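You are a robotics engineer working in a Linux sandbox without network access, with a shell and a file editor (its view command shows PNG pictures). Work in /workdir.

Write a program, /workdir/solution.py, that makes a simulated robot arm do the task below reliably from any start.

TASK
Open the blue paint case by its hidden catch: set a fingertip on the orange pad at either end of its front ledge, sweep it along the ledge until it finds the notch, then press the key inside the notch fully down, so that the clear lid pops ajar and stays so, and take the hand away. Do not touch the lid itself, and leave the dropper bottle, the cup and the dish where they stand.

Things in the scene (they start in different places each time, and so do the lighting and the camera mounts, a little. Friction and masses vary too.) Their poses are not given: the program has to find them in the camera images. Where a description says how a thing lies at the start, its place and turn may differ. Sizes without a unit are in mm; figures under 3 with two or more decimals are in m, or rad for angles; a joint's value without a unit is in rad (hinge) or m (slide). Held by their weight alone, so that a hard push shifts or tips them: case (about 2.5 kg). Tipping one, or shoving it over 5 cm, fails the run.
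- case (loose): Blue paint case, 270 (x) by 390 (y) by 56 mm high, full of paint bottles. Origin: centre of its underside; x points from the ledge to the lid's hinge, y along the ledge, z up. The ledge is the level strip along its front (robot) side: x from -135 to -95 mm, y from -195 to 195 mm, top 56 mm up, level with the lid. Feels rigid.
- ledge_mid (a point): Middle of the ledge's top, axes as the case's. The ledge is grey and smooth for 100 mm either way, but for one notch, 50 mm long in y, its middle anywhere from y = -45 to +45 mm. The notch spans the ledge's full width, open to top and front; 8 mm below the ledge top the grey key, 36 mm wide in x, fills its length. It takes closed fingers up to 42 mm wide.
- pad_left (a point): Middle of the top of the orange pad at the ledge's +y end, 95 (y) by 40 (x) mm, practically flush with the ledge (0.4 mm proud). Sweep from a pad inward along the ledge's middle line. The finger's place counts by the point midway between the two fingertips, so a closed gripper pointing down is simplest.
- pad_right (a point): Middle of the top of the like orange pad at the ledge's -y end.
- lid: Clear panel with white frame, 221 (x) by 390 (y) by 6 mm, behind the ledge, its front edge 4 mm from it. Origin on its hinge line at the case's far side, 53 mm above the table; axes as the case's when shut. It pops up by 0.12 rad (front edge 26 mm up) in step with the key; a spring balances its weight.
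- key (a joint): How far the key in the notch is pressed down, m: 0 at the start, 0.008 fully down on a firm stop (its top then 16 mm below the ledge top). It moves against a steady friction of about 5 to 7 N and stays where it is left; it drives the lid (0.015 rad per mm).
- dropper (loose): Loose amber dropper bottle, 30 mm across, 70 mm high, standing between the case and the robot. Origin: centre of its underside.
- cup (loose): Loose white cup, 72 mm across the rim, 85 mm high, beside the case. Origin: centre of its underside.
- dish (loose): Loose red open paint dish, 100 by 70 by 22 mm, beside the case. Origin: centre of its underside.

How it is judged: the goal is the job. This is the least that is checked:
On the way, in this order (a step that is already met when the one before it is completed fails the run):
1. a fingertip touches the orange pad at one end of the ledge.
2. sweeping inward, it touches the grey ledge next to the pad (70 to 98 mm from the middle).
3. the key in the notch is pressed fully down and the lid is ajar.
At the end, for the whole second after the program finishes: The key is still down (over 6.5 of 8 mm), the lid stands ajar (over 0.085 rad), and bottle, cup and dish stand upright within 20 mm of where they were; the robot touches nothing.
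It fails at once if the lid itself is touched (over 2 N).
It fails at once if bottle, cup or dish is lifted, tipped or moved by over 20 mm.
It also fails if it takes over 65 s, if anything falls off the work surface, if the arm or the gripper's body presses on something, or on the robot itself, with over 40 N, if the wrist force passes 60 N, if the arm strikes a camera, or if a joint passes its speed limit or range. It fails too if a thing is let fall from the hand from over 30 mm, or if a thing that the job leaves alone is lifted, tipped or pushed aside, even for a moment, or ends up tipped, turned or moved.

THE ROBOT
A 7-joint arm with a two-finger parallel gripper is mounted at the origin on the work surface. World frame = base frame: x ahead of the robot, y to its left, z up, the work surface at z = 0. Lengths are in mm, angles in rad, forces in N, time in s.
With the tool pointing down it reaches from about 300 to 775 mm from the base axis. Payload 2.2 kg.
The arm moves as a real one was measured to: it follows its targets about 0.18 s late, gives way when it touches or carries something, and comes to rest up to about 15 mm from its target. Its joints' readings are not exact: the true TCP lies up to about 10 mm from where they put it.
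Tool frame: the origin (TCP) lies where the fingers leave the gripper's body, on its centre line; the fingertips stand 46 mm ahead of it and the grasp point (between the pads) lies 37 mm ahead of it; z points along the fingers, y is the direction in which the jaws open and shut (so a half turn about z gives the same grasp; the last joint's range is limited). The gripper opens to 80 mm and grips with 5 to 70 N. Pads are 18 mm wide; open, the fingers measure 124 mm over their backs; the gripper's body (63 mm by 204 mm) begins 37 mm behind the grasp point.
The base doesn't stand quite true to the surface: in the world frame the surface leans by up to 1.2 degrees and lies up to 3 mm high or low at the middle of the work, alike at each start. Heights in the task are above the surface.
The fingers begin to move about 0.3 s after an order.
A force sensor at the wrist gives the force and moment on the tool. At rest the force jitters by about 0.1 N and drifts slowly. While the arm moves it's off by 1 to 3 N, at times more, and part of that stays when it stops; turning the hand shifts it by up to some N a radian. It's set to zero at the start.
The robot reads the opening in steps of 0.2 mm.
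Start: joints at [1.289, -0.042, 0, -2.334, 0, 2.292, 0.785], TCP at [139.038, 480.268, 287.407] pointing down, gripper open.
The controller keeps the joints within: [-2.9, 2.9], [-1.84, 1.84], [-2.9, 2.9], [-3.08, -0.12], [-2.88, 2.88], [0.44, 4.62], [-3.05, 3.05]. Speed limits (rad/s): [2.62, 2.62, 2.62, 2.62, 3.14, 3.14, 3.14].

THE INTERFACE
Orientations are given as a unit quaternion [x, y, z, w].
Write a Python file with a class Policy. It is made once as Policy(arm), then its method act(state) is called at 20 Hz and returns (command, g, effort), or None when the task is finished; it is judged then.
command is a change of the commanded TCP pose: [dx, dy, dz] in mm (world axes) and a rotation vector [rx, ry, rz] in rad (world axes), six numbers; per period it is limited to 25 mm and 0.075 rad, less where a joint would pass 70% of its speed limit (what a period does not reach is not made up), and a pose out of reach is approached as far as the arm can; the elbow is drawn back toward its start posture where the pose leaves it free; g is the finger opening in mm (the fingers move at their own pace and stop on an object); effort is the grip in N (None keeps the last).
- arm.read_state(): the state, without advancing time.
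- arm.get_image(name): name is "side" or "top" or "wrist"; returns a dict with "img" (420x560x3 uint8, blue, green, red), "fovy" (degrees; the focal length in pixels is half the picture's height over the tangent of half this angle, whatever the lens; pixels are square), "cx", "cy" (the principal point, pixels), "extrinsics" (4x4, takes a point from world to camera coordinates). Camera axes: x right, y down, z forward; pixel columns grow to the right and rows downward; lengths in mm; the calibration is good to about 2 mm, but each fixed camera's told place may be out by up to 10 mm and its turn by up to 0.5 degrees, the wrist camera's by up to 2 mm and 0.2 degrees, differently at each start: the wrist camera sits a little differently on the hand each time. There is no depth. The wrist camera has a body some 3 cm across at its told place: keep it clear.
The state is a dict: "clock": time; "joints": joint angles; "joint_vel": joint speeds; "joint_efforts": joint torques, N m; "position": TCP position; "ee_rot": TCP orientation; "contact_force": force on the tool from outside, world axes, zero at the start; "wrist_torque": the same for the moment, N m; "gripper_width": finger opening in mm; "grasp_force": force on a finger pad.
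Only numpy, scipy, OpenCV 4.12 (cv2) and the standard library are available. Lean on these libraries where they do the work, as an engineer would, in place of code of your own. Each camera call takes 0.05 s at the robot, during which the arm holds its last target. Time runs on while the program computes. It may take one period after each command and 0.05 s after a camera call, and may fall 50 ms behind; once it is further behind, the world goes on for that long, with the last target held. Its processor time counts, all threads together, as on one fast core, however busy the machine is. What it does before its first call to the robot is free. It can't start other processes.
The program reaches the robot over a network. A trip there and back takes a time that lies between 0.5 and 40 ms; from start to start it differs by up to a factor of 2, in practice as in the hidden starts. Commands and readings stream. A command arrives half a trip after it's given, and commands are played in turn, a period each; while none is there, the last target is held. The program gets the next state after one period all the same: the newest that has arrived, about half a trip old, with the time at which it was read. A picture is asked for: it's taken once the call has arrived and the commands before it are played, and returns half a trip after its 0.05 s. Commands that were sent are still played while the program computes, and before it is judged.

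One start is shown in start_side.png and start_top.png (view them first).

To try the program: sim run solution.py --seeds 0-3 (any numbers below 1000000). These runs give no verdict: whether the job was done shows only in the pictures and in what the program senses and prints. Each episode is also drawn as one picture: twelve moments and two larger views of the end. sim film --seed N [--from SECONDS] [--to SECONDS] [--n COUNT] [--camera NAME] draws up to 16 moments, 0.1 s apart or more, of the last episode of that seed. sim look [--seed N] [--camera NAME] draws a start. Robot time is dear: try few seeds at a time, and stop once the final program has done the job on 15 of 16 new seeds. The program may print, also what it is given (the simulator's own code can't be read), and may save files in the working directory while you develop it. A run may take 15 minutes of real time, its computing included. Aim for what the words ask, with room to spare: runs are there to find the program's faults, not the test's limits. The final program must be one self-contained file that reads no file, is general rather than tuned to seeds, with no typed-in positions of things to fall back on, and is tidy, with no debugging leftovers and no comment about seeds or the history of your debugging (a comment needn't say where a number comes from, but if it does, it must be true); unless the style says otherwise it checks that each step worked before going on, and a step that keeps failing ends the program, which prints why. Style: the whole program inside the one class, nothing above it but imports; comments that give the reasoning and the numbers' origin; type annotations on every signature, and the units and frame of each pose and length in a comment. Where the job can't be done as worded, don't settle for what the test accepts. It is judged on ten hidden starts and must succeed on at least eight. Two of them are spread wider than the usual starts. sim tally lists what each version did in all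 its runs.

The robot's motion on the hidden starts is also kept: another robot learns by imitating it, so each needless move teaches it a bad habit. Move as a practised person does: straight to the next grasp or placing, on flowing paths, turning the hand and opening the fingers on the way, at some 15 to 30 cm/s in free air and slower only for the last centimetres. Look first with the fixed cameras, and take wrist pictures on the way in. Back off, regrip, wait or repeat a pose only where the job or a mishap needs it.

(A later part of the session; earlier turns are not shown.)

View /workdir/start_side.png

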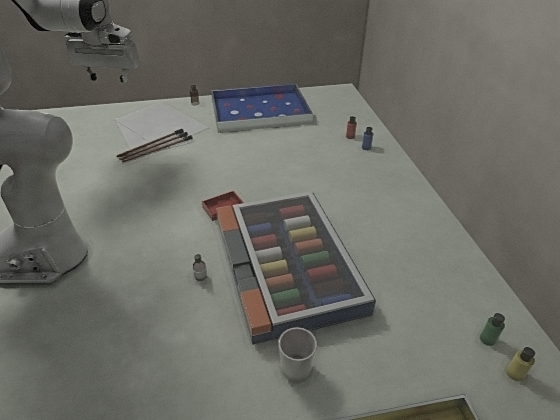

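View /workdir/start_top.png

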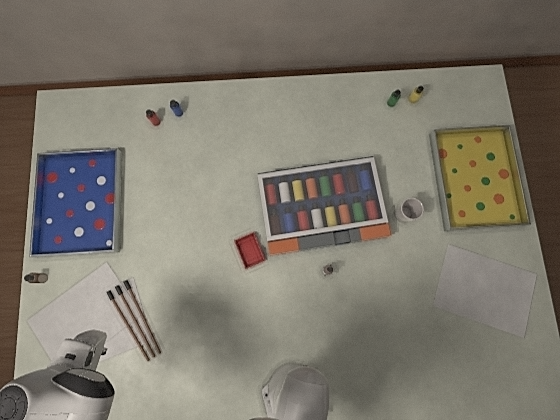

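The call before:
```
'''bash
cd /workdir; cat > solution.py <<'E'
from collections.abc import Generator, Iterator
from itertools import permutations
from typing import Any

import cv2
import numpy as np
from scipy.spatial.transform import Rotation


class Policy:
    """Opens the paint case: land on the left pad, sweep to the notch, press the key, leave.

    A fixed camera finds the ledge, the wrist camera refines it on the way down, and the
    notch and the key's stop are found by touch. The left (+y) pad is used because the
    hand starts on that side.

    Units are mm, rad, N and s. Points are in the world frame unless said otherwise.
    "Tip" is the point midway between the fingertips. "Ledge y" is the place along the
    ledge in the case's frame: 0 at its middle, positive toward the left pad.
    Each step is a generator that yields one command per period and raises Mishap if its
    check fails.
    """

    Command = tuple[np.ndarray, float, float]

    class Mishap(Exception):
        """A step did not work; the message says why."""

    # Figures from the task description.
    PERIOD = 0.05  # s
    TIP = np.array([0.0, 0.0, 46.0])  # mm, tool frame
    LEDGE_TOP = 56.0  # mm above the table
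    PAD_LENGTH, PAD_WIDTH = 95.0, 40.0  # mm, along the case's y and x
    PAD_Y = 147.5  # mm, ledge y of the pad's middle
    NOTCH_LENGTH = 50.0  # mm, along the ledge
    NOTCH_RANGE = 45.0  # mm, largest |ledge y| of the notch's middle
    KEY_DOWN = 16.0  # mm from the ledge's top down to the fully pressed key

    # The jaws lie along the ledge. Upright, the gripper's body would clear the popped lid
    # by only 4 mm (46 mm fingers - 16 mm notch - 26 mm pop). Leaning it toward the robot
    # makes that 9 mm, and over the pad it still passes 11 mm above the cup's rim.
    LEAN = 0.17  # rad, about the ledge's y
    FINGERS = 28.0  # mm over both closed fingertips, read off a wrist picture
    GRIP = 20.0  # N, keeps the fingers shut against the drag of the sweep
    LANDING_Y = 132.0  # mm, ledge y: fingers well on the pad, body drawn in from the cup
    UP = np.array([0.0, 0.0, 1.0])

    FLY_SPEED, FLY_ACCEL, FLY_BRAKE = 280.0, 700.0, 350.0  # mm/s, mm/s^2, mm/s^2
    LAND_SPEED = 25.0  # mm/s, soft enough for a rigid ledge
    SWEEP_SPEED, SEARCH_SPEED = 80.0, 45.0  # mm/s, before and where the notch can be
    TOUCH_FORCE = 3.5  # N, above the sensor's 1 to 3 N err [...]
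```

```text
seed 1: ran (9.35 s)
  peaks (forces smoothed over 0.04 s; joint_speed as a share of its limit): {'wrist_N': 16.72, 'joint_speed': 0.32}
  printed:
    find top True [438.9 190.6  56. ] 11.27
    refine True [452.6 176.9  63.3] 12.17
    refine True [451.5 175.1  63.7] 12.17
    Done: the key went down to its stop and the hand is away.
    /workdir/data/r1799224127613721445.pkl
seed 2: ran (9.17 s)
  peaks (forces smoothed over 0.04 s; joint_speed as a share of its limit): {'wrist_N': 16.04, 'joint_speed': 0.34}
  printed:
    find top True [506.6 245.1  56. ] -10.37
    refine True [502.1 238.3  63.1] -9.81
    refine True [501.1 237.1  64.3] -9.46
    Done: the key went down to its stop and the hand is away.
    /workdir/data/r1799224128249810314.pkl
seed 1 drawn, picture: /workdir/pics/film_16_1.png
seed 2 drawn, picture: /workdir/pics/film_16_2.png
2 run
0.00 fly_to tip [-241.3  511.2  176.2] ref [-240.3  509.8  176.2] F [   0.0    0.0    0.0] trim [   0.0    0.0    0.0]
0.26 fly_to tip [-241.1  511.1  176.1] ref [-227.1  489.1  176.0] F [  -0.2    0.4   -0.1] trim [   0.4   -0.7    0.0]
0.46 fly_to tip [-232.2  500.6  172.1] ref [-199.7  446.4  174.6] F [  -1.4    1.5    0.1] trim [   2.7   -5.2    1.2]
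0.66 fly_to tip [-199.3  459.7  169.6] ref [-169.5  399.4  171.1] F [   0.1    0.8   -1.4] trim [   4.7  -11.8    4.5]
0.86 fly_to tip [-160.8  400.7  172.9] ref [-139.5  352.6  165.1] F [  -0.2    0.0   -1.1] trim [   0.8  -15.2    5.0]
1.06 fly_to tip [-138.2  348.8  169.0] ref [-109.7  306.1  155.6] F [  -2.3   -0.9    1.4] trim [  -2.3  -13.4    2.8]
1.26 fly_to tip [-116.3  306.5  157.3] ref [ -80.4  260.6  141.2] F [  -0.9    1.4   -0.8] trim [   0.4  -12.7    1.3]
1.46 fly_to tip [ -86.1  258.8  148.0] ref [ -52.6  217.2  119.4] F [   0.4    1.4   -1.0] trim [   4.4  -12.3   -1.4]
1.61 fly_to tip [ -62.8  224.1  135.2] ref [ -31.1  183.9   97.9] F [  -1.5    3.0   -1.0] trim [   6.2  -10.9   -5.4]
1.73 fly_to tip [ -48.3  200.2  117.9] ref [ -23.8  172.5   90.1] F [  -2.0   -0.8   -0.0] trim [   6.8  -10.3   -6.6]
1.77 fly_to tip [ -44.4  191.9  109.4] ref [ -17.7  163.1   81.8] F [  -1.8   -0.3   -0.8] trim [   7.9  -10.2   -7.7]
1.82 fly_to tip [ -41.4  185.4  101.7] ref [ -12.8  155.5   73.2] F [  -1.0    0.9    1.1] trim [   9.4  -10.6   -8.4]
1.88 fly_to tip [ -37.9  179.5   94.8] ref [  -8.9  149.5   64.5] F [  -1.8    1.6    1.4] trim [  10.9  -10.9   -8.6]
1.93 fly_to tip [ -33.0  173.1   88.3] ref [  -5.9  144.8   56.0] F [  -1.4    0.5    0.4] trim [  12.3  -11.0   -8.3]
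1.98 fly_to tip [ -26.9  165.4   81.9] ref [  -3.6  141.3   47.8] F [  -1.9    1.4    0.4] trim [  13.6  -11.3   -8.3]
2.02 fly_to tip [ -20.0  156.7   75.4] ref [  -2.3  138.3   40.3] F [  -2.1    0.4   -0.5] trim [  14.7  -11.5   -8.7]
2.14 fly_to tip [  -4.8  136.4   59.2] ref [  -1.4  136.2   33.4] F [  -0.0    1.2   -0.5] trim [  14.7  -10.4   -9.6]
2.19 fly_to tip [  -0.1  130.0   52.1] ref [  -0.8  134.7   27.3] F [   0.9    0.3   -1.2] trim [  14.2   -8.9  -10.6]
2.24 fly_to tip [   3.1  125.8   45.5] ref [  -0.4  133.8   21.9] F [   1.1   -0.4   -0.7] trim [  13.4   -7.2  -11.5]
2.29 fly_to tip [   5.1  123.9   38.9] ref [  -0.2  133.1   17.3] F [   0.7   -0.8    1.1] trim [  12.3   -5.4  -11.9]
2.34 fly_to tip [   5.7  124.0   32.0] ref [  -0.1  132.7   13.5] F [  -0.7   -0.0    0.6] trim [  11.2   -3.7  -11.7]
2.39 fly_to tip [   5.1  125.7   24.7] ref [  -0.0  132.5   10.6] F [  -0.4    0.1    0.7] trim [  10.4   -2.3  -11.3]
2.44 fly_to tip [   3.7  128.1   17.6] ref [   0.0  132.4    8.5] F [  -2.1   -0.4   -0.3] trim [   9.7   -1.4  -10.6]
2.49 fly_to tip [   2.1  130.7   11.3] ref [   0.0  132.3    7.9] F [  -0.8    0.8   -0.8] trim [   9.4   -1.1   -9.7]
2.54 land   tip [   0.7  133.0    6.1] ref [   0.0  132.3    6.6] F [  -1.2    1.1   -0.2] trim [   9.3   -1.1   -8.6]
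2.59 land   tip [  -0.5  134.6    2.2] ref [   0.0  132.3    5.4] F [  -0.8    1.4   -0.3] trim [   9.4   -1.4   -7.4]
2.64 land   tip [  -1.1  135.3   -0.2] ref [   0.0  132.3    4.1] F [  -0.7    0.9   -0.0] trim [   9.5   -1.9   -6.0]
2.69 sweep  tip [  -0.9  135.2   -0.9] ref [   0.0  131.4    4.1] F [  -4.6    1.6    4.5] trim [   9.7   -2.3   -6.1]
2.74 sweep  tip [  -0.5  134.9   -0.7] ref [   0.0  130.2    4.1] F [  -2.5    1.1    2.1] trim [   9.7   -2.7   -6.7]
2.79 sweep  tip [   0.4  134.1   -0.3] ref [  -0.0  128.4    4.1] F [  -1.0    0.5    0.9] trim [   9.7   -3.0   -7.5]
2.84 sweep  tip [   1.4  132.6    0.1] ref [   0.0  126.0    4.1] F [  -0.5    0.3    0.6] trim [   9.5   -3.0   -8.4]
2.89 sweep  tip [   2.0  130.8    0.2] ref [  -0.0  123.0    4.1] F [  -0.9    0.6    0.7] trim [   9.2   -3.0   -9.3]
2.94 sweep  tip [   2.3  128.9    0.1] ref [   0.0  119.4    4.1] F [  -1.5    0.1    0.8] trim [   8.8   -2.8  -10.1]
2.99 sweep  tip [   2.3  126.9   -0.3] ref [  -0.0  115.4    4.1] F [  -1.4    0.2    0.4] trim [   8.5   -2.5  -11.0]
3.04 sweep  tip [   2.4  125.0   -0.8] ref [  -0.0  111.4    4.1] F [  -1.5    1.3    2.0] trim [   8.1   -2.4  -11.6]
3.09 sweep  tip [   2.8  123.8   -1.0] ref [   0.0  107.4    4.1] F [  -2.2    2.9    3.3] trim [   7.7   -2.5  -12.0]
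3.14 sweep  tip [   3.1  123.2   -1.0] ref [  -0.0  103.4    4.1] F [  -2.0    3.1    3.5] trim [   7.2   -3.1  -12.3]
3.19 sweep  tip [   3.4  122.1   -1.0] ref [  -0.0   99.4    4.1] F [  -1.2    3.2    2.8] trim [   6.7   -4.1  -12.7]
3.24 sweep  tip [   3.8  120.0   -1.0] ref [   0.0   95.4    4.1] F [  -1.4    4.1    2.9] trim [   6.2   -5.4  -13.1]
3.29 sweep  tip [   4.3  116.9   -1.0] ref [  -0.0   91.4    4.1] F [  -0.8    4.5    3.2] trim [   5.5   -6.8  -13.5]
3.34 sweep  tip [   4.9  112.6   -1.1] ref [  -0.0   87.4    4.1] F [  -2.1    4.1    3.4] trim [   4.8   -8.1  -13.8]
3.39 sweep  tip [   5.5  107.2   -1.2] ref [   0.0   83.4    4.1] F [  -1.0    3.5    4.1] trim [   3.9   -9.3  -14.0]
3.44 sweep  tip [   6.1  101.1   -1.2] ref [  -0.0   79.4    4.1] F [  -0.6    3.6    5.8] trim [   3.0  -10.2  -13.8]
3.49 sweep  tip [   6.2   94.4   -1.5] ref [  -0.0   75.4    4.1] F [  -1.0    2.7    2.7] trim [   2.1  -10.6  -14.3]
3.54 sweep  tip [   6.3   88.1   -1.7] ref [   0.0   71.4    4.1] F [  -2.0    4.4    4.5] trim [   1.1  -10.7  -14.4]
3.59 sweep  tip [   6.2   82.6   -1.8] ref [  -0.0   67.4    4.1] F [  -0.8    4.4    4.4] trim [   0.2  -10.6  -14.5]
3.64 sweep  tip [   6.1   78.0   -2.0] ref [  -0.0   63.4    4.1] F [  -0.3    5.0    6.0] trim [  -0.7  -10.4  -14.3]
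3.69 sweep  tip [   6.1   74.9   -2.0] ref [   0.0   59.4    4.1] F [  -1.4    5.9    7.3] trim [  -1.6  -10.3  -13.9]
3.74 sweep  tip [   6.1   72.8   -2.1] ref [   0.0   56.0    4.1] F [  -0.3    6.9    8.4] trim [  -2.5  -10.5  -13.2]
3.79 sweep  tip [   6.0   71.6   -2.1] ref [  -0.0   53.2    4.1] F [  -0.4    8.0    8.9] trim [  -3.4  -11.1  -12.4]
3.84 sweep  tip [   6.0   70.4   -2.1] ref [  -0.0   51.0    4.1] F [  -1.3    9.0    9.5] trim [  -4.3  -12.2  -11.5]
3.89 sweep  tip [   5.7   69.0   -2.1] ref [  -0.0   48.7    4.1] F [  -1.2    8.6    8.8] trim [  -5.2  -13.6  -10.7]
3.94 sweep  tip [   5.3   66.6   -2.1] ref [   0.0   46.5    4.1] F [  -1.5    8.1    6.9] trim [  -5.9  -14.9  -10.3]
3.99 sweep  tip [   4.6   62.7   -2.1] ref [   0.0   44.2    4.1] F [  -1.5    8.0    7.5] trim [  -6.6  -16.3   -9.8]
4.04 sweep  tip [   3.9   57.6   -2.1] ref [   0.0   42.0    4.1] F [  -0.5    7.7    7.1] trim [  -7.2  -17.3   -9.4]
4.09 sweep  tip [   3.1   51.6   -2.1] ref [  -0.0   39.7    4.1] F [  -0.3    6.3    6.5] trim [  -7.7  -17.7   -9.1]
4.14 sweep  tip [   2.3   45.4   -2.1] ref [  -0.0   37.5    4.1] F [   0.3    6.0    7.1] trim [  -8.0  -17.6   -8.7]
4.19 sweep  tip [   1.6   39.6   -2.2] ref [   0.0   35.2    4.1] F [  -0.9    4.7    6.2] trim [  -8.3  -16.9   -8.4]
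4.24 sweep  tip [   1.0   34.7   -2.2] ref [   0.0   33.0    4.1] F [  -0.3    4.3    5.7] trim [  -8.4  -15.8   -8.3]
4.29 sweep  tip [   0.5   31.1   -2.2] ref [   0.0   30.7    4.1] F [   0.1    4.3    6.1] trim [  -8.5  -14.5   -8.1]
4.34 sweep  tip [   0.2   29.0   -2.2] ref [  -0.0   28.5    4.1] F [  -0.1    3.9    5.9] trim [  -8.5  -13.2   -7.9]
4.39 sweep  tip [   0.1   28.2   -2.2] ref [  -0.0   26.2    4.1] F [  -0.3    4.3    5.7] trim [  -8.5  -12.2   -7.8]
4.44 sweep  tip [   0.1   28.2   -2.2] ref [   0.0   24.0    4.1] F [  -0.3    3.2    5.4] trim [  -8.5  -11.5   -7.7]
4.49 sweep  tip [   0.1   28.2   -2.2] ref [   0.0   21.7    4.1] F [  -0.2    3.9    5.2] trim [  -8.6  -11.1   -7.7]
4.54 sweep  tip [   0.1   28.1   -2.2] ref [   0.0   19.5    4.1] F [  -0.2    4.6    5.1] trim [  -8.6  -11.0   -7.6]
4.59 sweep  tip [   0.1   27.9   -2.2] ref [  -0.0   17.2    4.1] F [  -0.3    4.9    5.1] trim [  -8.6  -11.3   -7.6]
4.64 sweep  tip [   0.0   27.1   -2.2] ref [  -0.0   15.0    4.1] F [  -0.1    4.8    5.2] trim [  -8.6  -11.7   -7.6]
4.69 sweep  tip [  -0.1   25.5   -2.2] ref [  -0.0   12.7    4.1] F [  -0.1    4.2    4.4] trim [  -8.6  -12.3   -7.7]
4.74 sweep  tip [  -0.4   22.9   -2.2] ref [   0.0   10.5    4.1] F [   0.2    4.5    4.7] trim [  -8.5  -12.8   -7.8]
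4.79 sweep  tip [  -0.8   19.3   -2.2] ref [   0.0    8.2    4.1] F [  -1.0    4.1    4.6] trim [  -8.4  -13.1   -7.8]
4.84 sweep  tip [  -1.3   15.2   -2.2] ref [  -0.0    6.0    4.1] F [  -0.0    3.8    3.9] trim [  -8.2  -13.2   -8.1]
4.89 sweep  tip [  -1.8   10.7   -2.1] ref [  -0.0    3.7    4.1] F [  -0.3    2.8    3.1] trim [  -7.9  -12.9   -8.4]
4.94 sweep  tip [  -2.4    6.1   -2.1] ref [  -0.0    1.5    4.1] F [  -0.7    2.3    3.4] trim [  -7.6  -12.2   -8.7]
4.99 sweep  tip [  -2.9    2.1   -2.1] ref [   0.0   -0.8    4.1] F [  -1.1    1.7    3.6] trim [  -7.1  -11.3   -9.0]
5.04 sweep  tip [  -3.4   -1.1   -2.1] ref [   0.0   -3.0    4.1] F [  -1.1    2.0    2.9] trim [  -6.6  -10.2   -9.4]
5.09 sweep  tip [  -3.8   -3.4   -2.1] ref [  -0.0   -5.3    4.1] F [  -0.9    1.9    2.8] trim [  -6.0   -9.2   -9.9]
5.14 sweep  tip [  -4.0   -4.8   -2.1] ref [  -0.0   -7.5    4.1] F [  -0.5    1.4    2.8] trim [  -5.4   -8.2  -10.3]
5.19 sweep  tip [  -4.1   -5.4   -2.1] ref [  -0.0   -9.8    4.1] F [  -0.6    1.8    2.8] trim [  -4.8   -7.6  -10.8]
5.24 sweep  tip [  -4.1   -5.6   -2.1] ref [  -0.0  -12.0    4.1] F [  -0.7    2.4    2.4] trim [  -4.2   -7.2  -11.3]
5.29 sweep  tip [  -4.1   -5.6   -2.1] ref [   0.0  -14.3    4.1] F [  -0.7    2.3    2.4] trim [  -3.6   -7.1  -11.8]
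5.34 sweep  tip [  -4.2   -5.9   -2.1] ref [   0.0  -16.5    4.1] F [  -0.7    2.3    2.3] trim [  -3.0   -7.4  -12.3]
5.39 sweep  tip [  -4.4   -6.9   -2.1] ref [  -0.0  -18.8    4.1] F [  -0.9    2.4    1.7] trim [  -2.3   -7.8  -13.0]
5.44 sweep  tip [  -4.7   -8.7   -2.2] ref [  -0.0  -21.0    4.1] F [  -0.2    1.9    1.6] trim [  -1.6   -8.3  -13.7]
5.49 sweep  tip [  -5.2  -11.5   -2.5] ref [   0.0  -23.3    4.1] F [  -0.5    1.0    0.8] trim [  -0.8   -8.7  -14.5]
5.54 sweep  tip [  -5.5  -14.7   -2.7] ref [   0.0  -25.5    4.1] F [  -0.7    3.6    4.5] trim [   0.0   -9.0  -14.6]
5.59 sweep  tip [  -5.3  -17.5   -2.6] ref [   0.0  -27.8    4.1] F [  -0.6    2.6    2.0] trim [   0.8   -9.2  -15.2]
5.64 sweep  tip [  -4.9  -20.8   -2.8] ref [  -0.0  -30.0    4.1] F [  -0.8    2.9    3.0] trim [   1.5   -9.2  -15.6]
5.69 sweep  tip [  -4.5  -23.9   -3.2] ref [  -0.0  -32.3    4.1] F [  -1.1    0.5    0.3] trim [   2.2   -9.2  -16.6]
5.74 sweep  tip [  -4.2  -27.6   -4.1] ref [  -0.0  -34.5    4.1] F [  -1.1    1.0    0.5] trim [   2.8   -8.9  -17.5]
5.79 sweep  tip [  -3.9  -31.2   -5.3] ref [   0.0  -36.8    4.1] F [  -0.9    0.3   -0.1] trim [   3.4   -8.3  -18.5]
5.84 press  tip [  -3.6  -34.5   -6.6] ref [   0.0  -34.9    4.1] F [  -0.6   -0.1    0.5] trim [   4.0   -7.7  -20.0]
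5.89 press  tip [  -3.3  -37.2   -8.0] ref [   0.0  -34.9    4.1] F [  -1.2    0.0   -0.1] trim [   4.5   -6.9  -21.5]
5.94 press  tip [  -2.9  -39.2   -9.3] ref [   0.0  -34.9    4.1] F [  -1.2   -0.0    0.2] trim [   4.9   -6.2  -23.0]
5.99 press  tip [  -2.4  -40.4  -10.6] ref [   0.0  -34.9    4.1] F [  -4.7    2.6    6.3] trim [   5.2   -5.7  -24.5]
6.04 press  tip [  -2.4  -39.9  -11.5] ref [   0.0  -34.9    4.1] F [  -3.5   -1.8    4.9] trim [   5.6   -5.0  -26.0]
6.09 press  tip [  -2.4  -39.9  -11.7] ref [   0.0  -34.9    4.1] F [  -3.5   -1.4    4.9] trim [   6.0   -4.2  -27.5]
6.14 press  tip [  -2.4  -39.8  -11.8] ref [   0.0  -34.9    4.1] F [  -3.6   -1.4    5.2] trim [   6.3   -3.5  -29.0]
6.19 press  tip [  -2.5  -39.8  -12.0] ref [   0.0  -34.9    4.1] F [  -3.5   -1.4    5.3] trim [   6.7   -2.7  -30.5]
6.24 press  tip [  -2.5  -39.8  -12.4] ref [   0.0  -34.9    4.1] F [  -3.7   -1.6    5.8] trim [   7.1   -2.0  -32.0]
6.29 press  tip [  -2.5  -39.7  -13.0] ref [   0.0  -34.9    4.1] F [  -3.5   -2.1    5.7] trim [   7.5   -1.3  -33.5]
6.34 press  tip [  -2.5  -39.7  -13.8] ref [   0.0  -34.9    4.1] F [  -4.3   -2.1    5.6] trim [   7.8   -0.6  -35.0]
6.39 press  tip [  -2.4  -39.7  -14.8] ref [   0.0  -34.9    4.1] F [  -4.1   -2.5    6.0] trim [   8.2    0.1  -36.5]
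6.44 press  tip [  -2.4  -39.7  -16.0] ref [   0.0  -34.9    4.1] F [  -3.9   -3.1    5.9] trim [   8.6    0.9  -38.0]
6.49 press  tip [  -2.4  -39.6  -17.2] ref [   0.0  -34.9    4.1] F [  -4.4   -3.8    5.8] trim [   8.9    1.6  -39.5]
6.54 press  tip [  -2.4  -39.6  -18.6] ref [   0.0  -34.9    4.1] F [  -4.6   -3.4    6.3] trim [   9.3    2.3  -41.0]
6.59 press  tip [  -2.2  -39.6  -19.2] ref [   0.0  -34.9    4.1] F [ -10.1   -1.8   15.3] trim [   9.6    3.0  -41.2]
6.64 press  tip [  -2.0  -39.5  -19.1] ref [   0.0  -34.9    4.1] F [  -8.4   -3.4   13.3] trim [   9.9    3.7  -41.7]
6.69 press  tip [  -2.0  -39.5  -19.1] ref [   0.0  -34.9    4.1] F [  -8.2   -3.3   13.3] trim [  10.2    4.4  -42.3]
6.74 withdr tip [  -2.0  -39.5  -19.1] ref [  -2.5  -39.5  -17.4] F [  -8.4   -3.8   13.2] trim [  10.2    4.4    0.0]
6.86 withdr tip [  -2.0  -39.5  -19.1] ref [  -3.5  -39.5  -14.0] F [  -9.2   -4.2   14.1] trim [  10.2    4.4    0.0]
6.91 withdr tip [  -2.0  -39.5  -19.1] ref [  -5.1  -39.5   -9.0] F [  -9.3   -4.5   14.2] trim [  10.2    4.4    0.0]
6.96 withdr tip [  -1.8  -39.6  -18.7] ref [  -7.1  -39.5   -2.3] F [  -6.4   -1.3    5.3] trim [  10.1    4.4    0.3]
7.01 withdr tip [  -1.4  -39.3  -18.4] ref [  -9.6  -39.5    6.1] F [  -2.1   -1.0    1.4] trim [   9.8    4.4    0.7]
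7.06 withdr tip [  -0.5  -38.3  -17.9] ref [ -12.6  -39.5   16.1] F [  -0.7   -0.2   -0.2] trim [   9.4    4.2    1.3]
7.11 withdr tip [   0.5  -37.0  -16.8] ref [ -15.6  -39.5   26.1] F [  -1.2    1.2   -0.0] trim [   8.5    3.8    2.4]
7.16 withdr tip [   1.5  -35.8  -14.4] ref [ -18.3  -39.5   35.3] F [  -1.2    1.6   -0.8] trim [   7.2    3.3    3.9]
7.21 withdr tip [   2.5  -35.0  -10.1] ref [ -20.8  -39.5   43.6] F [  -1.1    0.5   -1.9] trim [   5.6    2.6    5.4]
7.26 withdr tip [   3.0  -34.9   -3.5] ref [ -23.1  -39.5   51.1] F [  -0.7   -0.2   -1.5] trim [   3.8    1.7    6.9]
7.31 withdr tip [   2.6  -35.3    5.5] ref [ -25.1  -39.5   57.8] F [  -1.1   -0.4   -0.9] trim [   2.1    0.9    8.4]
< truncated lines 139-153 >
...22.5  172.7] ref [-327.4  294.9  174.1] F [  -1.3    0.1   -1.0] trim [   4.4   -2.7    0.8]
0.66 fly_to tip [-331.5  303.5  169.4] ref [-276.8  271.3  170.8] F [  -0.8    2.5   -0.1] trim [   8.8   -7.7    3.5]
0.86 fly_to tip [-268.5  272.0  171.1] ref [-226.2  247.8  165.2] F [   3.1   -0.4    0.5] trim [   6.1  -10.2    4.7]
1.06 fly_to tip [-225.5  244.7  168.3] ref [-176.1  224.5  156.4] F [  -0.6   -1.5    0.8] trim [   3.1   -8.6    3.2]
1.26 fly_to tip [-184.6  221.8  161.4] ref [-126.8  201.5  143.1] F [  -1.7   -2.1   -0.7] trim [   6.7   -7.1    0.9]
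1.46 fly_to tip [-132.7  194.8  148.3] ref [ -79.3  179.5  123.4] F [   0.5    0.4   -2.3] trim [  11.0   -4.2   -2.6]
1.61 fly_to tip [ -95.6  177.2  132.2] ref [ -46.5  164.2  102.2] F [   0.3   -0.6    0.2] trim [  13.2   -0.7   -4.3]
1.66 fly_to tip [ -83.9  172.9  126.3] ref [ -37.3  157.7   95.4] F [  -1.1   -1.3   -0.5] trim [  13.9    0.3   -4.7]
1.77 fly_to tip [ -57.5  164.1  111.5] ref [ -29.1  152.2   87.6] F [   0.6   -1.1   -0.6] trim [  14.5    0.8   -5.3]
1.82 fly_to tip [ -48.2  160.9  105.0] ref [ -22.0  147.6   79.3] F [   1.4   -0.2   -1.6] trim [  15.2    1.0   -6.1]
1.88 fly_to tip [ -40.7  158.3   99.0] ref [ -16.1  143.9   70.8] F [  -0.2   -0.8    1.0] trim [  15.9    0.7   -6.8]
1.93 fly_to tip [ -33.8  155.7   93.0] ref [ -11.3  141.0   62.2] F [  -2.2   -0.6    0.7] trim [  16.1    0.6   -7.1]
1.98 fly_to tip [ -27.1  152.4   86.6] ref [  -7.6  138.7   53.8] F [  -2.1    1.1   -0.6] trim [  15.8    0.5   -6.9]
2.02 fly_to tip [ -20.3  148.3   79.5] ref [  -4.8  137.0   45.7] F [  -1.6    1.3    0.1] trim [  15.5    0.4   -7.0]
2.08 fly_to tip [ -13.7  143.4   71.8] ref [  -2.9  135.4   38.6] F [   0.7   -0.3   -0.9] trim [  15.2    0.5   -7.1]
2.19 fly_to tip [  -1.9  133.0   53.1] ref [  -1.6  134.3   31.9] F [  -0.0    0.1   -0.4] trim [  14.5    1.3   -7.4]
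2.24 fly_to tip [   1.1  130.0   45.8] ref [  -0.8  133.5   26.0] F [  -0.6   -1.0   -0.5] trim [  13.7    2.2   -7.8]
2.29 fly_to tip [   2.9  128.5   39.6] ref [  -0.3  133.0   20.8] F [   0.9   -0.6   -1.0] trim [  12.8    3.3   -8.1]
2.34 fly_to tip [   3.8  128.3   33.9] ref [  -0.0  132.7   16.4] F [  -0.0   -0.8    0.1] trim [  11.9    4.2   -8.0]
2.39 fly_to tip [   3.9  129.2   28.5] ref [   0.1  132.4   12.8] F [  -1.2   -0.5    0.1] trim [  11.1    5.0   -7.4]
2.44 fly_to tip [   3.4  130.6   23.1] ref [   0.1  132.3   10.1] F [  -1.2   -0.8   -0.0] trim [  10.5    5.4   -7.0]
2.49 fly_to tip [   2.5  132.1   17.9] ref [   0.1  132.2    8.2] F [  -0.9   -0.4   -0.3] trim [  10.1    5.6   -6.6]
2.54 fly_to tip [   1.6  133.5   13.2] ref [   0.1  132.2    7.8] F [  -0.5   -0.1    0.1] trim [   9.8    5.5   -6.1]
2.59 land   tip [   0.8  134.4    9.3] ref [   0.1  132.2    6.6] F [  -0.1    0.8   -0.1] trim [   9.7    5.2   -5.5]
2.64 land   tip [   0.3  134.8    6.2] ref [   0.1  132.2    5.3] F [  -0.2    0.2   -0.6] trim [   9.7    4.8   -5.0]
2.69 land   tip [   0.3  134.7    3.9] ref [   0.1  132.2    4.1] F [  -0.4    0.3   -0.6] trim [   9.7    4.4   -4.3]
2.74 land   tip [   0.5  134.1    2.4] ref [   0.1  132.2    2.8] F [   0.2    0.8   -0.6] trim [   9.6    4.1   -3.5]
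2.79 land   tip [   1.1  133.3    1.7] ref [   0.1  132.2    1.6] F [   0.1    0.4   -1.0] trim [   9.5    4.0   -2.8]
2.84 land   tip [   1.7  132.4    1.5] ref [   0.1  132.2    0.3] F [  -0.0    0.2   -0.5] trim [   9.2    3.9   -2.2]
2.89 land   tip [   2.3  131.7    1.5] ref [   0.1  132.2   -0.9] F [  -0.4    0.3   -0.2] trim [   8.9    4.0   -1.8]
2.94 land   tip [   2.7  131.3    1.5] ref [   0.1  132.2   -2.2] F [   0.1    0.2   -0.1] trim [   8.5    4.1   -1.6]
2.99 land   tip [   2.8  131.1    1.5] ref [   0.1  132.2   -3.4] F [   0.4   -0.0    0.2] trim [   8.1    4.3   -1.6]
3.04 land   tip [   2.7  131.3    1.4] ref [   0.1  132.2   -4.7] F [   0.4    0.1    0.4] trim [   7.7    4.4   -1.7]
3.09 land   tip [   2.4  131.8    1.0] ref [   0.1  132.2   -5.9] F [   0.3    0.5    0.2] trim [   7.3    4.5   -2.0]
3.14 land   tip [   2.0  132.3    0.2] ref [   0.1  132.2   -7.2] F [   0.1   -0.2    0.6] trim [   7.1    4.5   -2.4]
3.19 sweep  tip [   1.5  132.8   -1.0] ref [  -0.0  131.4   -7.2] F [   0.7   -3.0    6.7] trim [   6.8    4.4   -2.0]
3.24 sweep  tip [   1.8  132.9   -1.1] ref [   0.0  130.2   -7.2] F [  -2.1   -1.8    6.9] trim [   6.6    4.2   -1.7]
3.29 sweep  tip [   1.8  132.9   -1.0] ref [   0.0  128.4   -7.2] F [  -2.9   -2.4    7.5] trim [   6.3    4.1   -1.2]
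3.34 sweep  tip [   1.9  132.9   -1.0] ref [  -0.0  126.0   -7.2] F [  -3.0   -2.2    8.0] trim [   6.1    4.0   -0.5]
3.39 sweep  tip [   1.8  132.9   -1.1] ref [  -0.0  123.0   -7.2] F [  -3.5   -1.8    8.5] trim [   5.8    3.8    0.1]
3.44 sweep  tip [   1.9  132.8   -1.1] ref [   0.0  119.4   -7.2] F [  -4.1   -1.4    9.2] trim [   5.5    3.4    1.0]
3.49 sweep  tip [   1.9  132.7   -1.1] ref [   0.0  115.4   -7.2] F [  -4.7   -0.8    9.3] trim [   5.2    2.8    1.8]
3.54 sweep  tip [   2.1  132.7   -1.1] ref [   0.0  111.4   -7.2] F [  -4.3    1.0    8.6] trim [   4.9    1.8    2.6]
3.59 sweep  tip [   2.2  132.5   -1.2] ref [   0.0  107.4   -7.2] F [  -4.3    2.7    8.0] trim [   4.6    0.3    3.2]
3.64 sweep  tip [   2.3  132.2   -1.1] ref [  -0.0  103.4   -7.2] F [  -3.4    4.5    6.8] trim [   4.2   -1.2    3.5]
3.69 sweep  tip [   2.7  131.2   -1.1] ref [  -0.0   99.4   -7.2] F [  -2.3    5.2    6.3] trim [   3.6   -2.9    3.8]
3.74 sweep  tip [   3.6  128.7   -1.2] ref [  -0.0   95.4   -7.2] F [  -1.6    5.3    5.8] trim [   2.9   -4.5    4.0]
3.79 sweep  tip [   4.7  124.7   -1.2] ref [  -0.0   91.4   -7.2] F [  -1.8    5.9    6.0] trim [   2.1   -6.2    4.2]
3.84 sweep  tip [   5.9  119.2   -1.2] ref [  -0.0   87.4   -7.2] F [  -1.4    5.3    6.6] trim [   1.1   -7.8    4.5]
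3.89 sweep  tip [   6.9  112.8   -1.2] ref [   0.0   83.4   -7.2] F [  -0.5    5.4    5.9] trim [  -0.0   -9.5    4.7]
3.94 sweep  tip [   7.5  106.0   -1.3] ref [   0.0   79.4   -7.2] F [   1.1    5.5    5.6] trim [  -1.1  -11.1    4.8]
3.99 sweep  tip [   7.5   99.0   -1.4] ref [   0.0   75.4   -7.2] F [   1.6    3.7    2.4] trim [  -2.3  -12.3    4.3]
4.04 sweep  tip [   7.2   92.1   -1.6] ref [   0.0   71.4   -7.2] F [   2.3    3.5    3.5] trim [  -3.3  -13.0    4.0]
4.09 sweep  tip [   6.3   85.6   -1.8] ref [  -0.0   67.4   -7.2] F [   1.5    2.8    3.8] trim [  -4.3  -13.3    3.7]
4.14 sweep  tip [   5.4   79.7   -1.9] ref [  -0.0   63.4   -7.2] F [  -0.0    3.3    4.6] trim [  -5.1  -13.3    3.6]
4.19 sweep  tip [   4.3   74.6   -1.9] ref [  -0.0   59.4   -7.2] F [   0.5    3.6    4.9] trim [  -5.7  -13.2    3.6]
4.24 sweep  tip [   3.2   70.3   -1.9] ref [   0.0   56.0   -7.2] F [   1.1    3.0    4.3] trim [  -6.2  -13.1    3.5]
4.29 sweep  tip [   2.1   66.7   -2.0] ref [   0.0   53.2   -7.2] F [   1.3    3.9    4.1] trim [  -6.5  -13.0    3.3]
4.34 sweep  tip [   1.2   63.5   -2.0] ref [   0.0   51.0   -7.2] F [   1.3    3.6    4.3] trim [  -6.7  -13.0    3.2]
4.39 sweep  tip [   0.5   60.6   -2.0] ref [   0.0   48.7   -7.2] F [  -0.0    3.3    4.3] trim [  -6.8  -13.1    3.0]
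4.44 sweep  tip [  -0.0   57.8   -2.1] ref [   0.0   46.5   -7.2] F [   0.5    3.9    4.5] trim [  -6.8  -13.4    2.9]
4.49 sweep  tip [  -0.3   55.0   -2.1] ref [   0.0   44.2   -7.2] F [  -0.5    4.5    5.3] trim [  -6.7  -13.7    3.0]
4.54 sweep  tip [  -0.5   52.3   -2.1] ref [   0.0   41.9   -7.2] F [  -0.5    3.9    4.9] trim [  -6.6  -13.9    2.9]
4.59 sweep  tip [  -0.5   49.5   -2.1] ref [   0.0   39.7   -7.2] F [   0.0    4.3    5.0] trim [  -6.6  -14.0    2.9]
4.64 sweep  tip [  -0.4   46.7   -2.2] ref [  -0.0   37.5   -7.2] F [   0.1    3.9    5.6] trim [  -6.5  -14.0    3.1]
4.69 sweep  tip [  -0.3   43.9   -2.2] ref [  -0.0   35.2   -7.2] F [  -0.0    3.8    5.7] trim [  -6.5  -14.0    3.2]
4.74 sweep  tip [  -0.2   41.3   -2.2] ref [  -0.0   33.0   -7.2] F [   0.3    3.8    5.2] trim [  -6.4  -13.9    3.2]
4.79 sweep  tip [  -0.1   38.8   -2.2] ref [  -0.0   30.7   -7.2] F [   0.3    4.6    4.5] trim [  -6.4  -13.8    3.1]
4.84 sweep  tip [  -0.1   36.5   -2.2] ref [  -0.0   28.5   -7.2] F [   0.2    4.8    4.5] trim [  -6.4  -13.6    3.0]
4.89 sweep  tip [  -0.2   34.0   -2.4] ref [  -0.0   26.2   -7.2] F [   0.3    3.2    4.5] trim [  -6.4  -13.4    2.9]
4.94 sweep  tip [  -0.1   31.9   -2.6] ref [  -0.0   23.9   -7.2] F [  -0.0    4.3    4.5] trim [  -6.4  -13.3    2.8]
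4.99 sweep  tip [  -0.1   30.2   -2.6] ref [  -0.0   21.7   -7.2] F [  -0.3    4.0    3.6] trim [  -6.3  -13.2    2.5]
5.04 sweep  tip [  -0.1   28.6   -2.6] ref [   0.0   19.4   -7.2] F [  -0.7    4.3    4.1] trim [  -6.3  -13.2    2.4]
5.09 sweep  tip [  -0.1   26.9   -2.6] ref [  -0.0   17.2   -7.2] F [   0.3    4.3    3.8] trim [  -6.3  -13.3    2.1]
5.14 sweep  tip [  -0.1   25.1   -2.7] ref [   0.0   15.0   -7.2] F [  -0.3    4.2    4.5] trim [  -6.3  -13.5    2.0]
5.19 sweep  tip [  -0.1   23.1   -2.8] ref [   0.0   12.7   -7.2] F [   0.4    4.5    3.8] trim [  -6.3  -13.7    1.8]
5.24 sweep  tip [  -0.2   20.6   -3.2] ref [   0.0   10.4   -7.2] F [   0.7    2.2    1.0] trim [  -6.2  -13.9    1.0]
5.29 sweep  tip [  -1.1   16.1   -4.6] ref [   0.0    8.2   -7.2] F [  -0.3    1.4   -0.5] trim [  -6.1  -13.7   -0.1]
5.34 press  tip [  -2.4   10.7   -6.4] ref [   0.0    9.6   -7.2] F [  -0.2    0.5   -0.4] trim [  -5.7  -13.1   -1.6]
5.39 press  tip [  -3.3    5.3   -8.0] ref [   0.0    9.6   -7.2] F [  -0.8    1.1   -0.6] trim [  -5.2  -11.9   -3.1]
5.44 press  tip [  -3.8    0.8   -9.1] ref [   0.0    9.6   -7.2] F [  -0.5   -0.3    0.2] trim [  -4.6  -10.5   -4.6]
5.49 press  tip [  -3.7   -1.2   -9.4] ref [   0.0    9.6   -7.2] F [  -0.3    0.7    0.6] trim [  -4.1   -9.1   -6.1]
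5.54 press  tip [  -3.7   -0.9   -9.5] ref [   0.0    9.6   -7.2] F [  -0.2    0.0    0.5] trim [  -3.5   -7.5   -7.6]
5.59 press  tip [  -4.2   -0.1   -9.6] ref [   0.0    9.6   -7.2] F [  -0.6    0.6    0.3] trim [  -2.9   -6.1   -9.1]
5.64 press  tip [  -4.7    1.1   -9.8] ref [   0.0    9.6   -7.2] F [   0.1    0.6    0.1] trim [  -2.2   -4.8  -10.6]
5.69 press  tip [  -5.4    2.2  -10.3] ref [   0.0    9.6   -7.2] F [   0.7   -0.8    1.7] trim [  -1.4   -3.7  -12.1]
5.74 press  tip [  -5.4    2.7  -10.5] ref [   0.0    9.6   -7.2] F [  -0.5   -2.7    4.7] trim [  -0.6   -2.7  -13.6]
5.79 press  tip [  -5.4    2.7  -10.6] ref [   0.0    9.6   -7.2] F [  -0.7   -3.0    4.6] trim [   0.2   -1.6  -15.1]
5.84 press  tip [  -5.4    2.7  -10.6] ref [   0.0    9.6   -7.2] F [  -0.8   -3.1    5.1] trim [   1.0   -0.6  -16.6]
5.89 press  tip [  -5.3    2.7  -10.9] ref [   0.0    9.6   -7.2] F [  -1.2   -3.4    5.4] trim [   1.8    0.4  -18.1]
5.94 press  tip [  -5.3    2.7  -11.4] ref [   0.0    9.6   -7.2] F [  -2.2   -3.2    5.5] trim [   2.6    1.5  -19.6]
5.99 press  tip [  -5.3    2.7  -12.2] ref [   0.0    9.6   -7.2] F [  -2.4   -3.4    5.6] trim [   3.4    2.5  -21.1]
6.04 press  tip [  -5.2    2.7  -13.3] ref [   0.0    9.6   -7.2] F [  -3.0   -3.4    6.2] trim [   4.2    3.5  -22.6]
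6.09 press  tip [  -5.2    2.8  -14.7] ref [   0.0    9.6   -7.2] F [  -3.4   -4.1    6.0] trim [   5.0    4.5  -24.1]
6.14 press  tip [  -5.0    3.1  -16.1] ref [   0.0    9.6   -7.2] F [  -3.4   -4.0    5.9] trim [   5.7    5.5  -25.6]
6.19 press  tip [  -4.6    3.5  -17.6] ref [   0.0    9.6   -7.2] F [  -3.3   -3.9    6.1] trim [   6.4    6.4  -27.1]
6.24 press  tip [  -4.1    4.1  -19.0] ref [   0.0    9.6   -7.2] F [ -11.3   -7.8   24.8] trim [   7.0    7.2  -25.6]
6.29 press  tip [  -3.2    5.0  -18.7] ref [   0.0    9.6   -7.2] F [  -3.0   -3.7    6.7] trim [   7.5    7.9  -27.1]
6.34 press  tip [  -2.5    6.0  -18.7] ref [   0.0    9.6   -7.2] F [  -5.1   -4.0   11.9] trim [   7.9    8.4  -28.0]
6.39 press  tip [  -1.7    6.9  -18.7] ref [   0.0    9.6   -7.2] F [  -4.4   -4.1    9.1] trim [   8.1    8.8  -29.3]
6.44 press  tip [  -1.1    7.6  -18.8] ref [   0.0    9.6   -7.2] F [  -4.6   -3.9   11.6] trim [   8.3    9.1  -30.2]
6.49 press  tip [  -0.6    8.3  -18.8] ref [   0.0    9.6   -7.2] F [  -4.8   -4.2   12.2] trim [   8.4    9.3  -31.0]
6.54 press  tip [  -0.2    8.7  -18.8] ref [   0.0    9.6   -7.2] F [  -4.7   -4.4   12.8] trim [   8.4    9.5  -31.6]
6.59 withdr tip [   0.1    9.0  -18.8] ref [  -0.4    9.0  -17.1] F [  -5.3   -4.4   13.4] trim [   8.4    9.5    0.0]
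6.71 withdr tip [   0.4    9.3  -18.8] ref [  -1.4    9.0  -13.7] F [  -5.5   -4.4   14.1] trim [   8.4    9.4    0.0]
6.76 withdr tip [   0.5    9.3  -18.8] ref [  -2.9    9.0   -8.7] F [  -5.7   -4.3   13.5] trim [   8.3    9.4    0.0]
6.81 withdr tip [   0.7    9.5  -18.4] ref [  -4.9    9.0   -2.0] F [  -2.5   -2.3    4.3] trim [   8.1    9.3    0.3]
6.86 withdr tip [   1.0   10.0  -18.1] ref [  -7.4    9.0    6.4] F [  -0.2   -0.8    0.9] trim [   7.8    9.1    0.7]
6.91 withdr tip [   1.6   11.2  -17.5] ref [ -10.4    9.0   16.4] F [  -0.2   -0.1    0.3] trim [   7.4    8.8    1.3]
6.96 withdr tip [   2.0   12.9  -16.2] ref [ -13.4    9.0   26.4] F [   0.7    0.3   -0.5] trim [   6.6    8.2    2.4]
7.01 withdr tip [   2.0   14.8  -13.6] ref [ -16.2    9.0   35.6] F [   0.2    0.2   -1.2] trim [   5.6    7.3    3.9]
7.06 withdr tip [   2.2   16.5   -9.0] ref [ -18.7    9.0   43.9] F [   0.2    0.6   -1.4] trim [   4.3    6.2    5.4]
7.11 withdr tip [   2.1   17.9   -2.0] ref [ -20.9    9.0   51.4] F [   1.3    1.0   -0.4] trim [   2.9    5.0    6.9]
7.16 withdr tip [   1.5   18.8    7.3] ref [ -22.9    9.0   58.1] F [   1.9    0.6   -0.0] trim [   1.6    3.6    8.4]
7.21 withdr tip [   0.0   19.1   18.4] ref [ -24.7    9.0   63.9] F [   1.4    1.2   -0.2] trim [   0.3    2.3    9.9]
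7.26 withdr tip [  -2.4   18.7   30.4] ref [ -26.2    9.0   68.8] F [   0.7   -0.2    0.8] trim [  -1.0    1.0   11.4]
7.31 withdr tip [  -5.4   17.7   42.5] ref [ -27.4    9.0   73.0] F [   0.4    0.4    0.9] trim [  -2.3   -0.1   12.7]
7.36 withdr tip [  -8.9   16.1   54.1] ref [ -28.4    9.0   76.3] F [  -0.3    0.8    1.2] trim [  -3.7   -1.0   13.3]
7.41 withdr tip [ -12.8   14.3   64.6] ref [ -29.1    9.0   78.7] F [   0.2   -1.0    0.2] trim [  -5.1   -1.8   13.2]
7.46 withdr tip [ -16.9   12.7   73.7] ref [ -29.6    9.0   80.4] F [   0.9   -0.6    1.1] trim [  -6.4   -2.3   12.5]
7.51 withdr tip [ -21.1   11.6   81.1] ref [ -29.9    9.0   81.2] F [   1.1    0.5    0.6] trim [  -7.4   -2.7   11.3]
7.56 withdr tip [ -25.0   10.4   86.3] ref [ -29.9    9.0   81.2] F [   0.9    0.3    1.7] trim [  -7.9   -2.9    9.8]
7.61 withdr tip [ -28.7    9.4   89.3] ref [ -29.9    9.0   81.2] F [   0.4   -0.3    2.6] trim [  -8.0   -3.0    8.3]
7.66 withdr tip [ -32.0    8.5   90.2] ref [ -29.9    9.0   81.2] F [   0.4    0.1    1.4] trim [  -7.6   -3.0    6.8]
7.71 withdr tip [ -34.8    7.6   89.4] ref [ -29.9    9.0   81.2] F [  -0.6   -0.3    0.3] trim [  -6.9   -2.7    5.6]
7.76        tip [ -36.8    6.9   87.7] ref [ -29.9    9.0   81.2] F [  -1.0    0.1   -0.6] trim [  -6.9   -2.7    5.6]
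```

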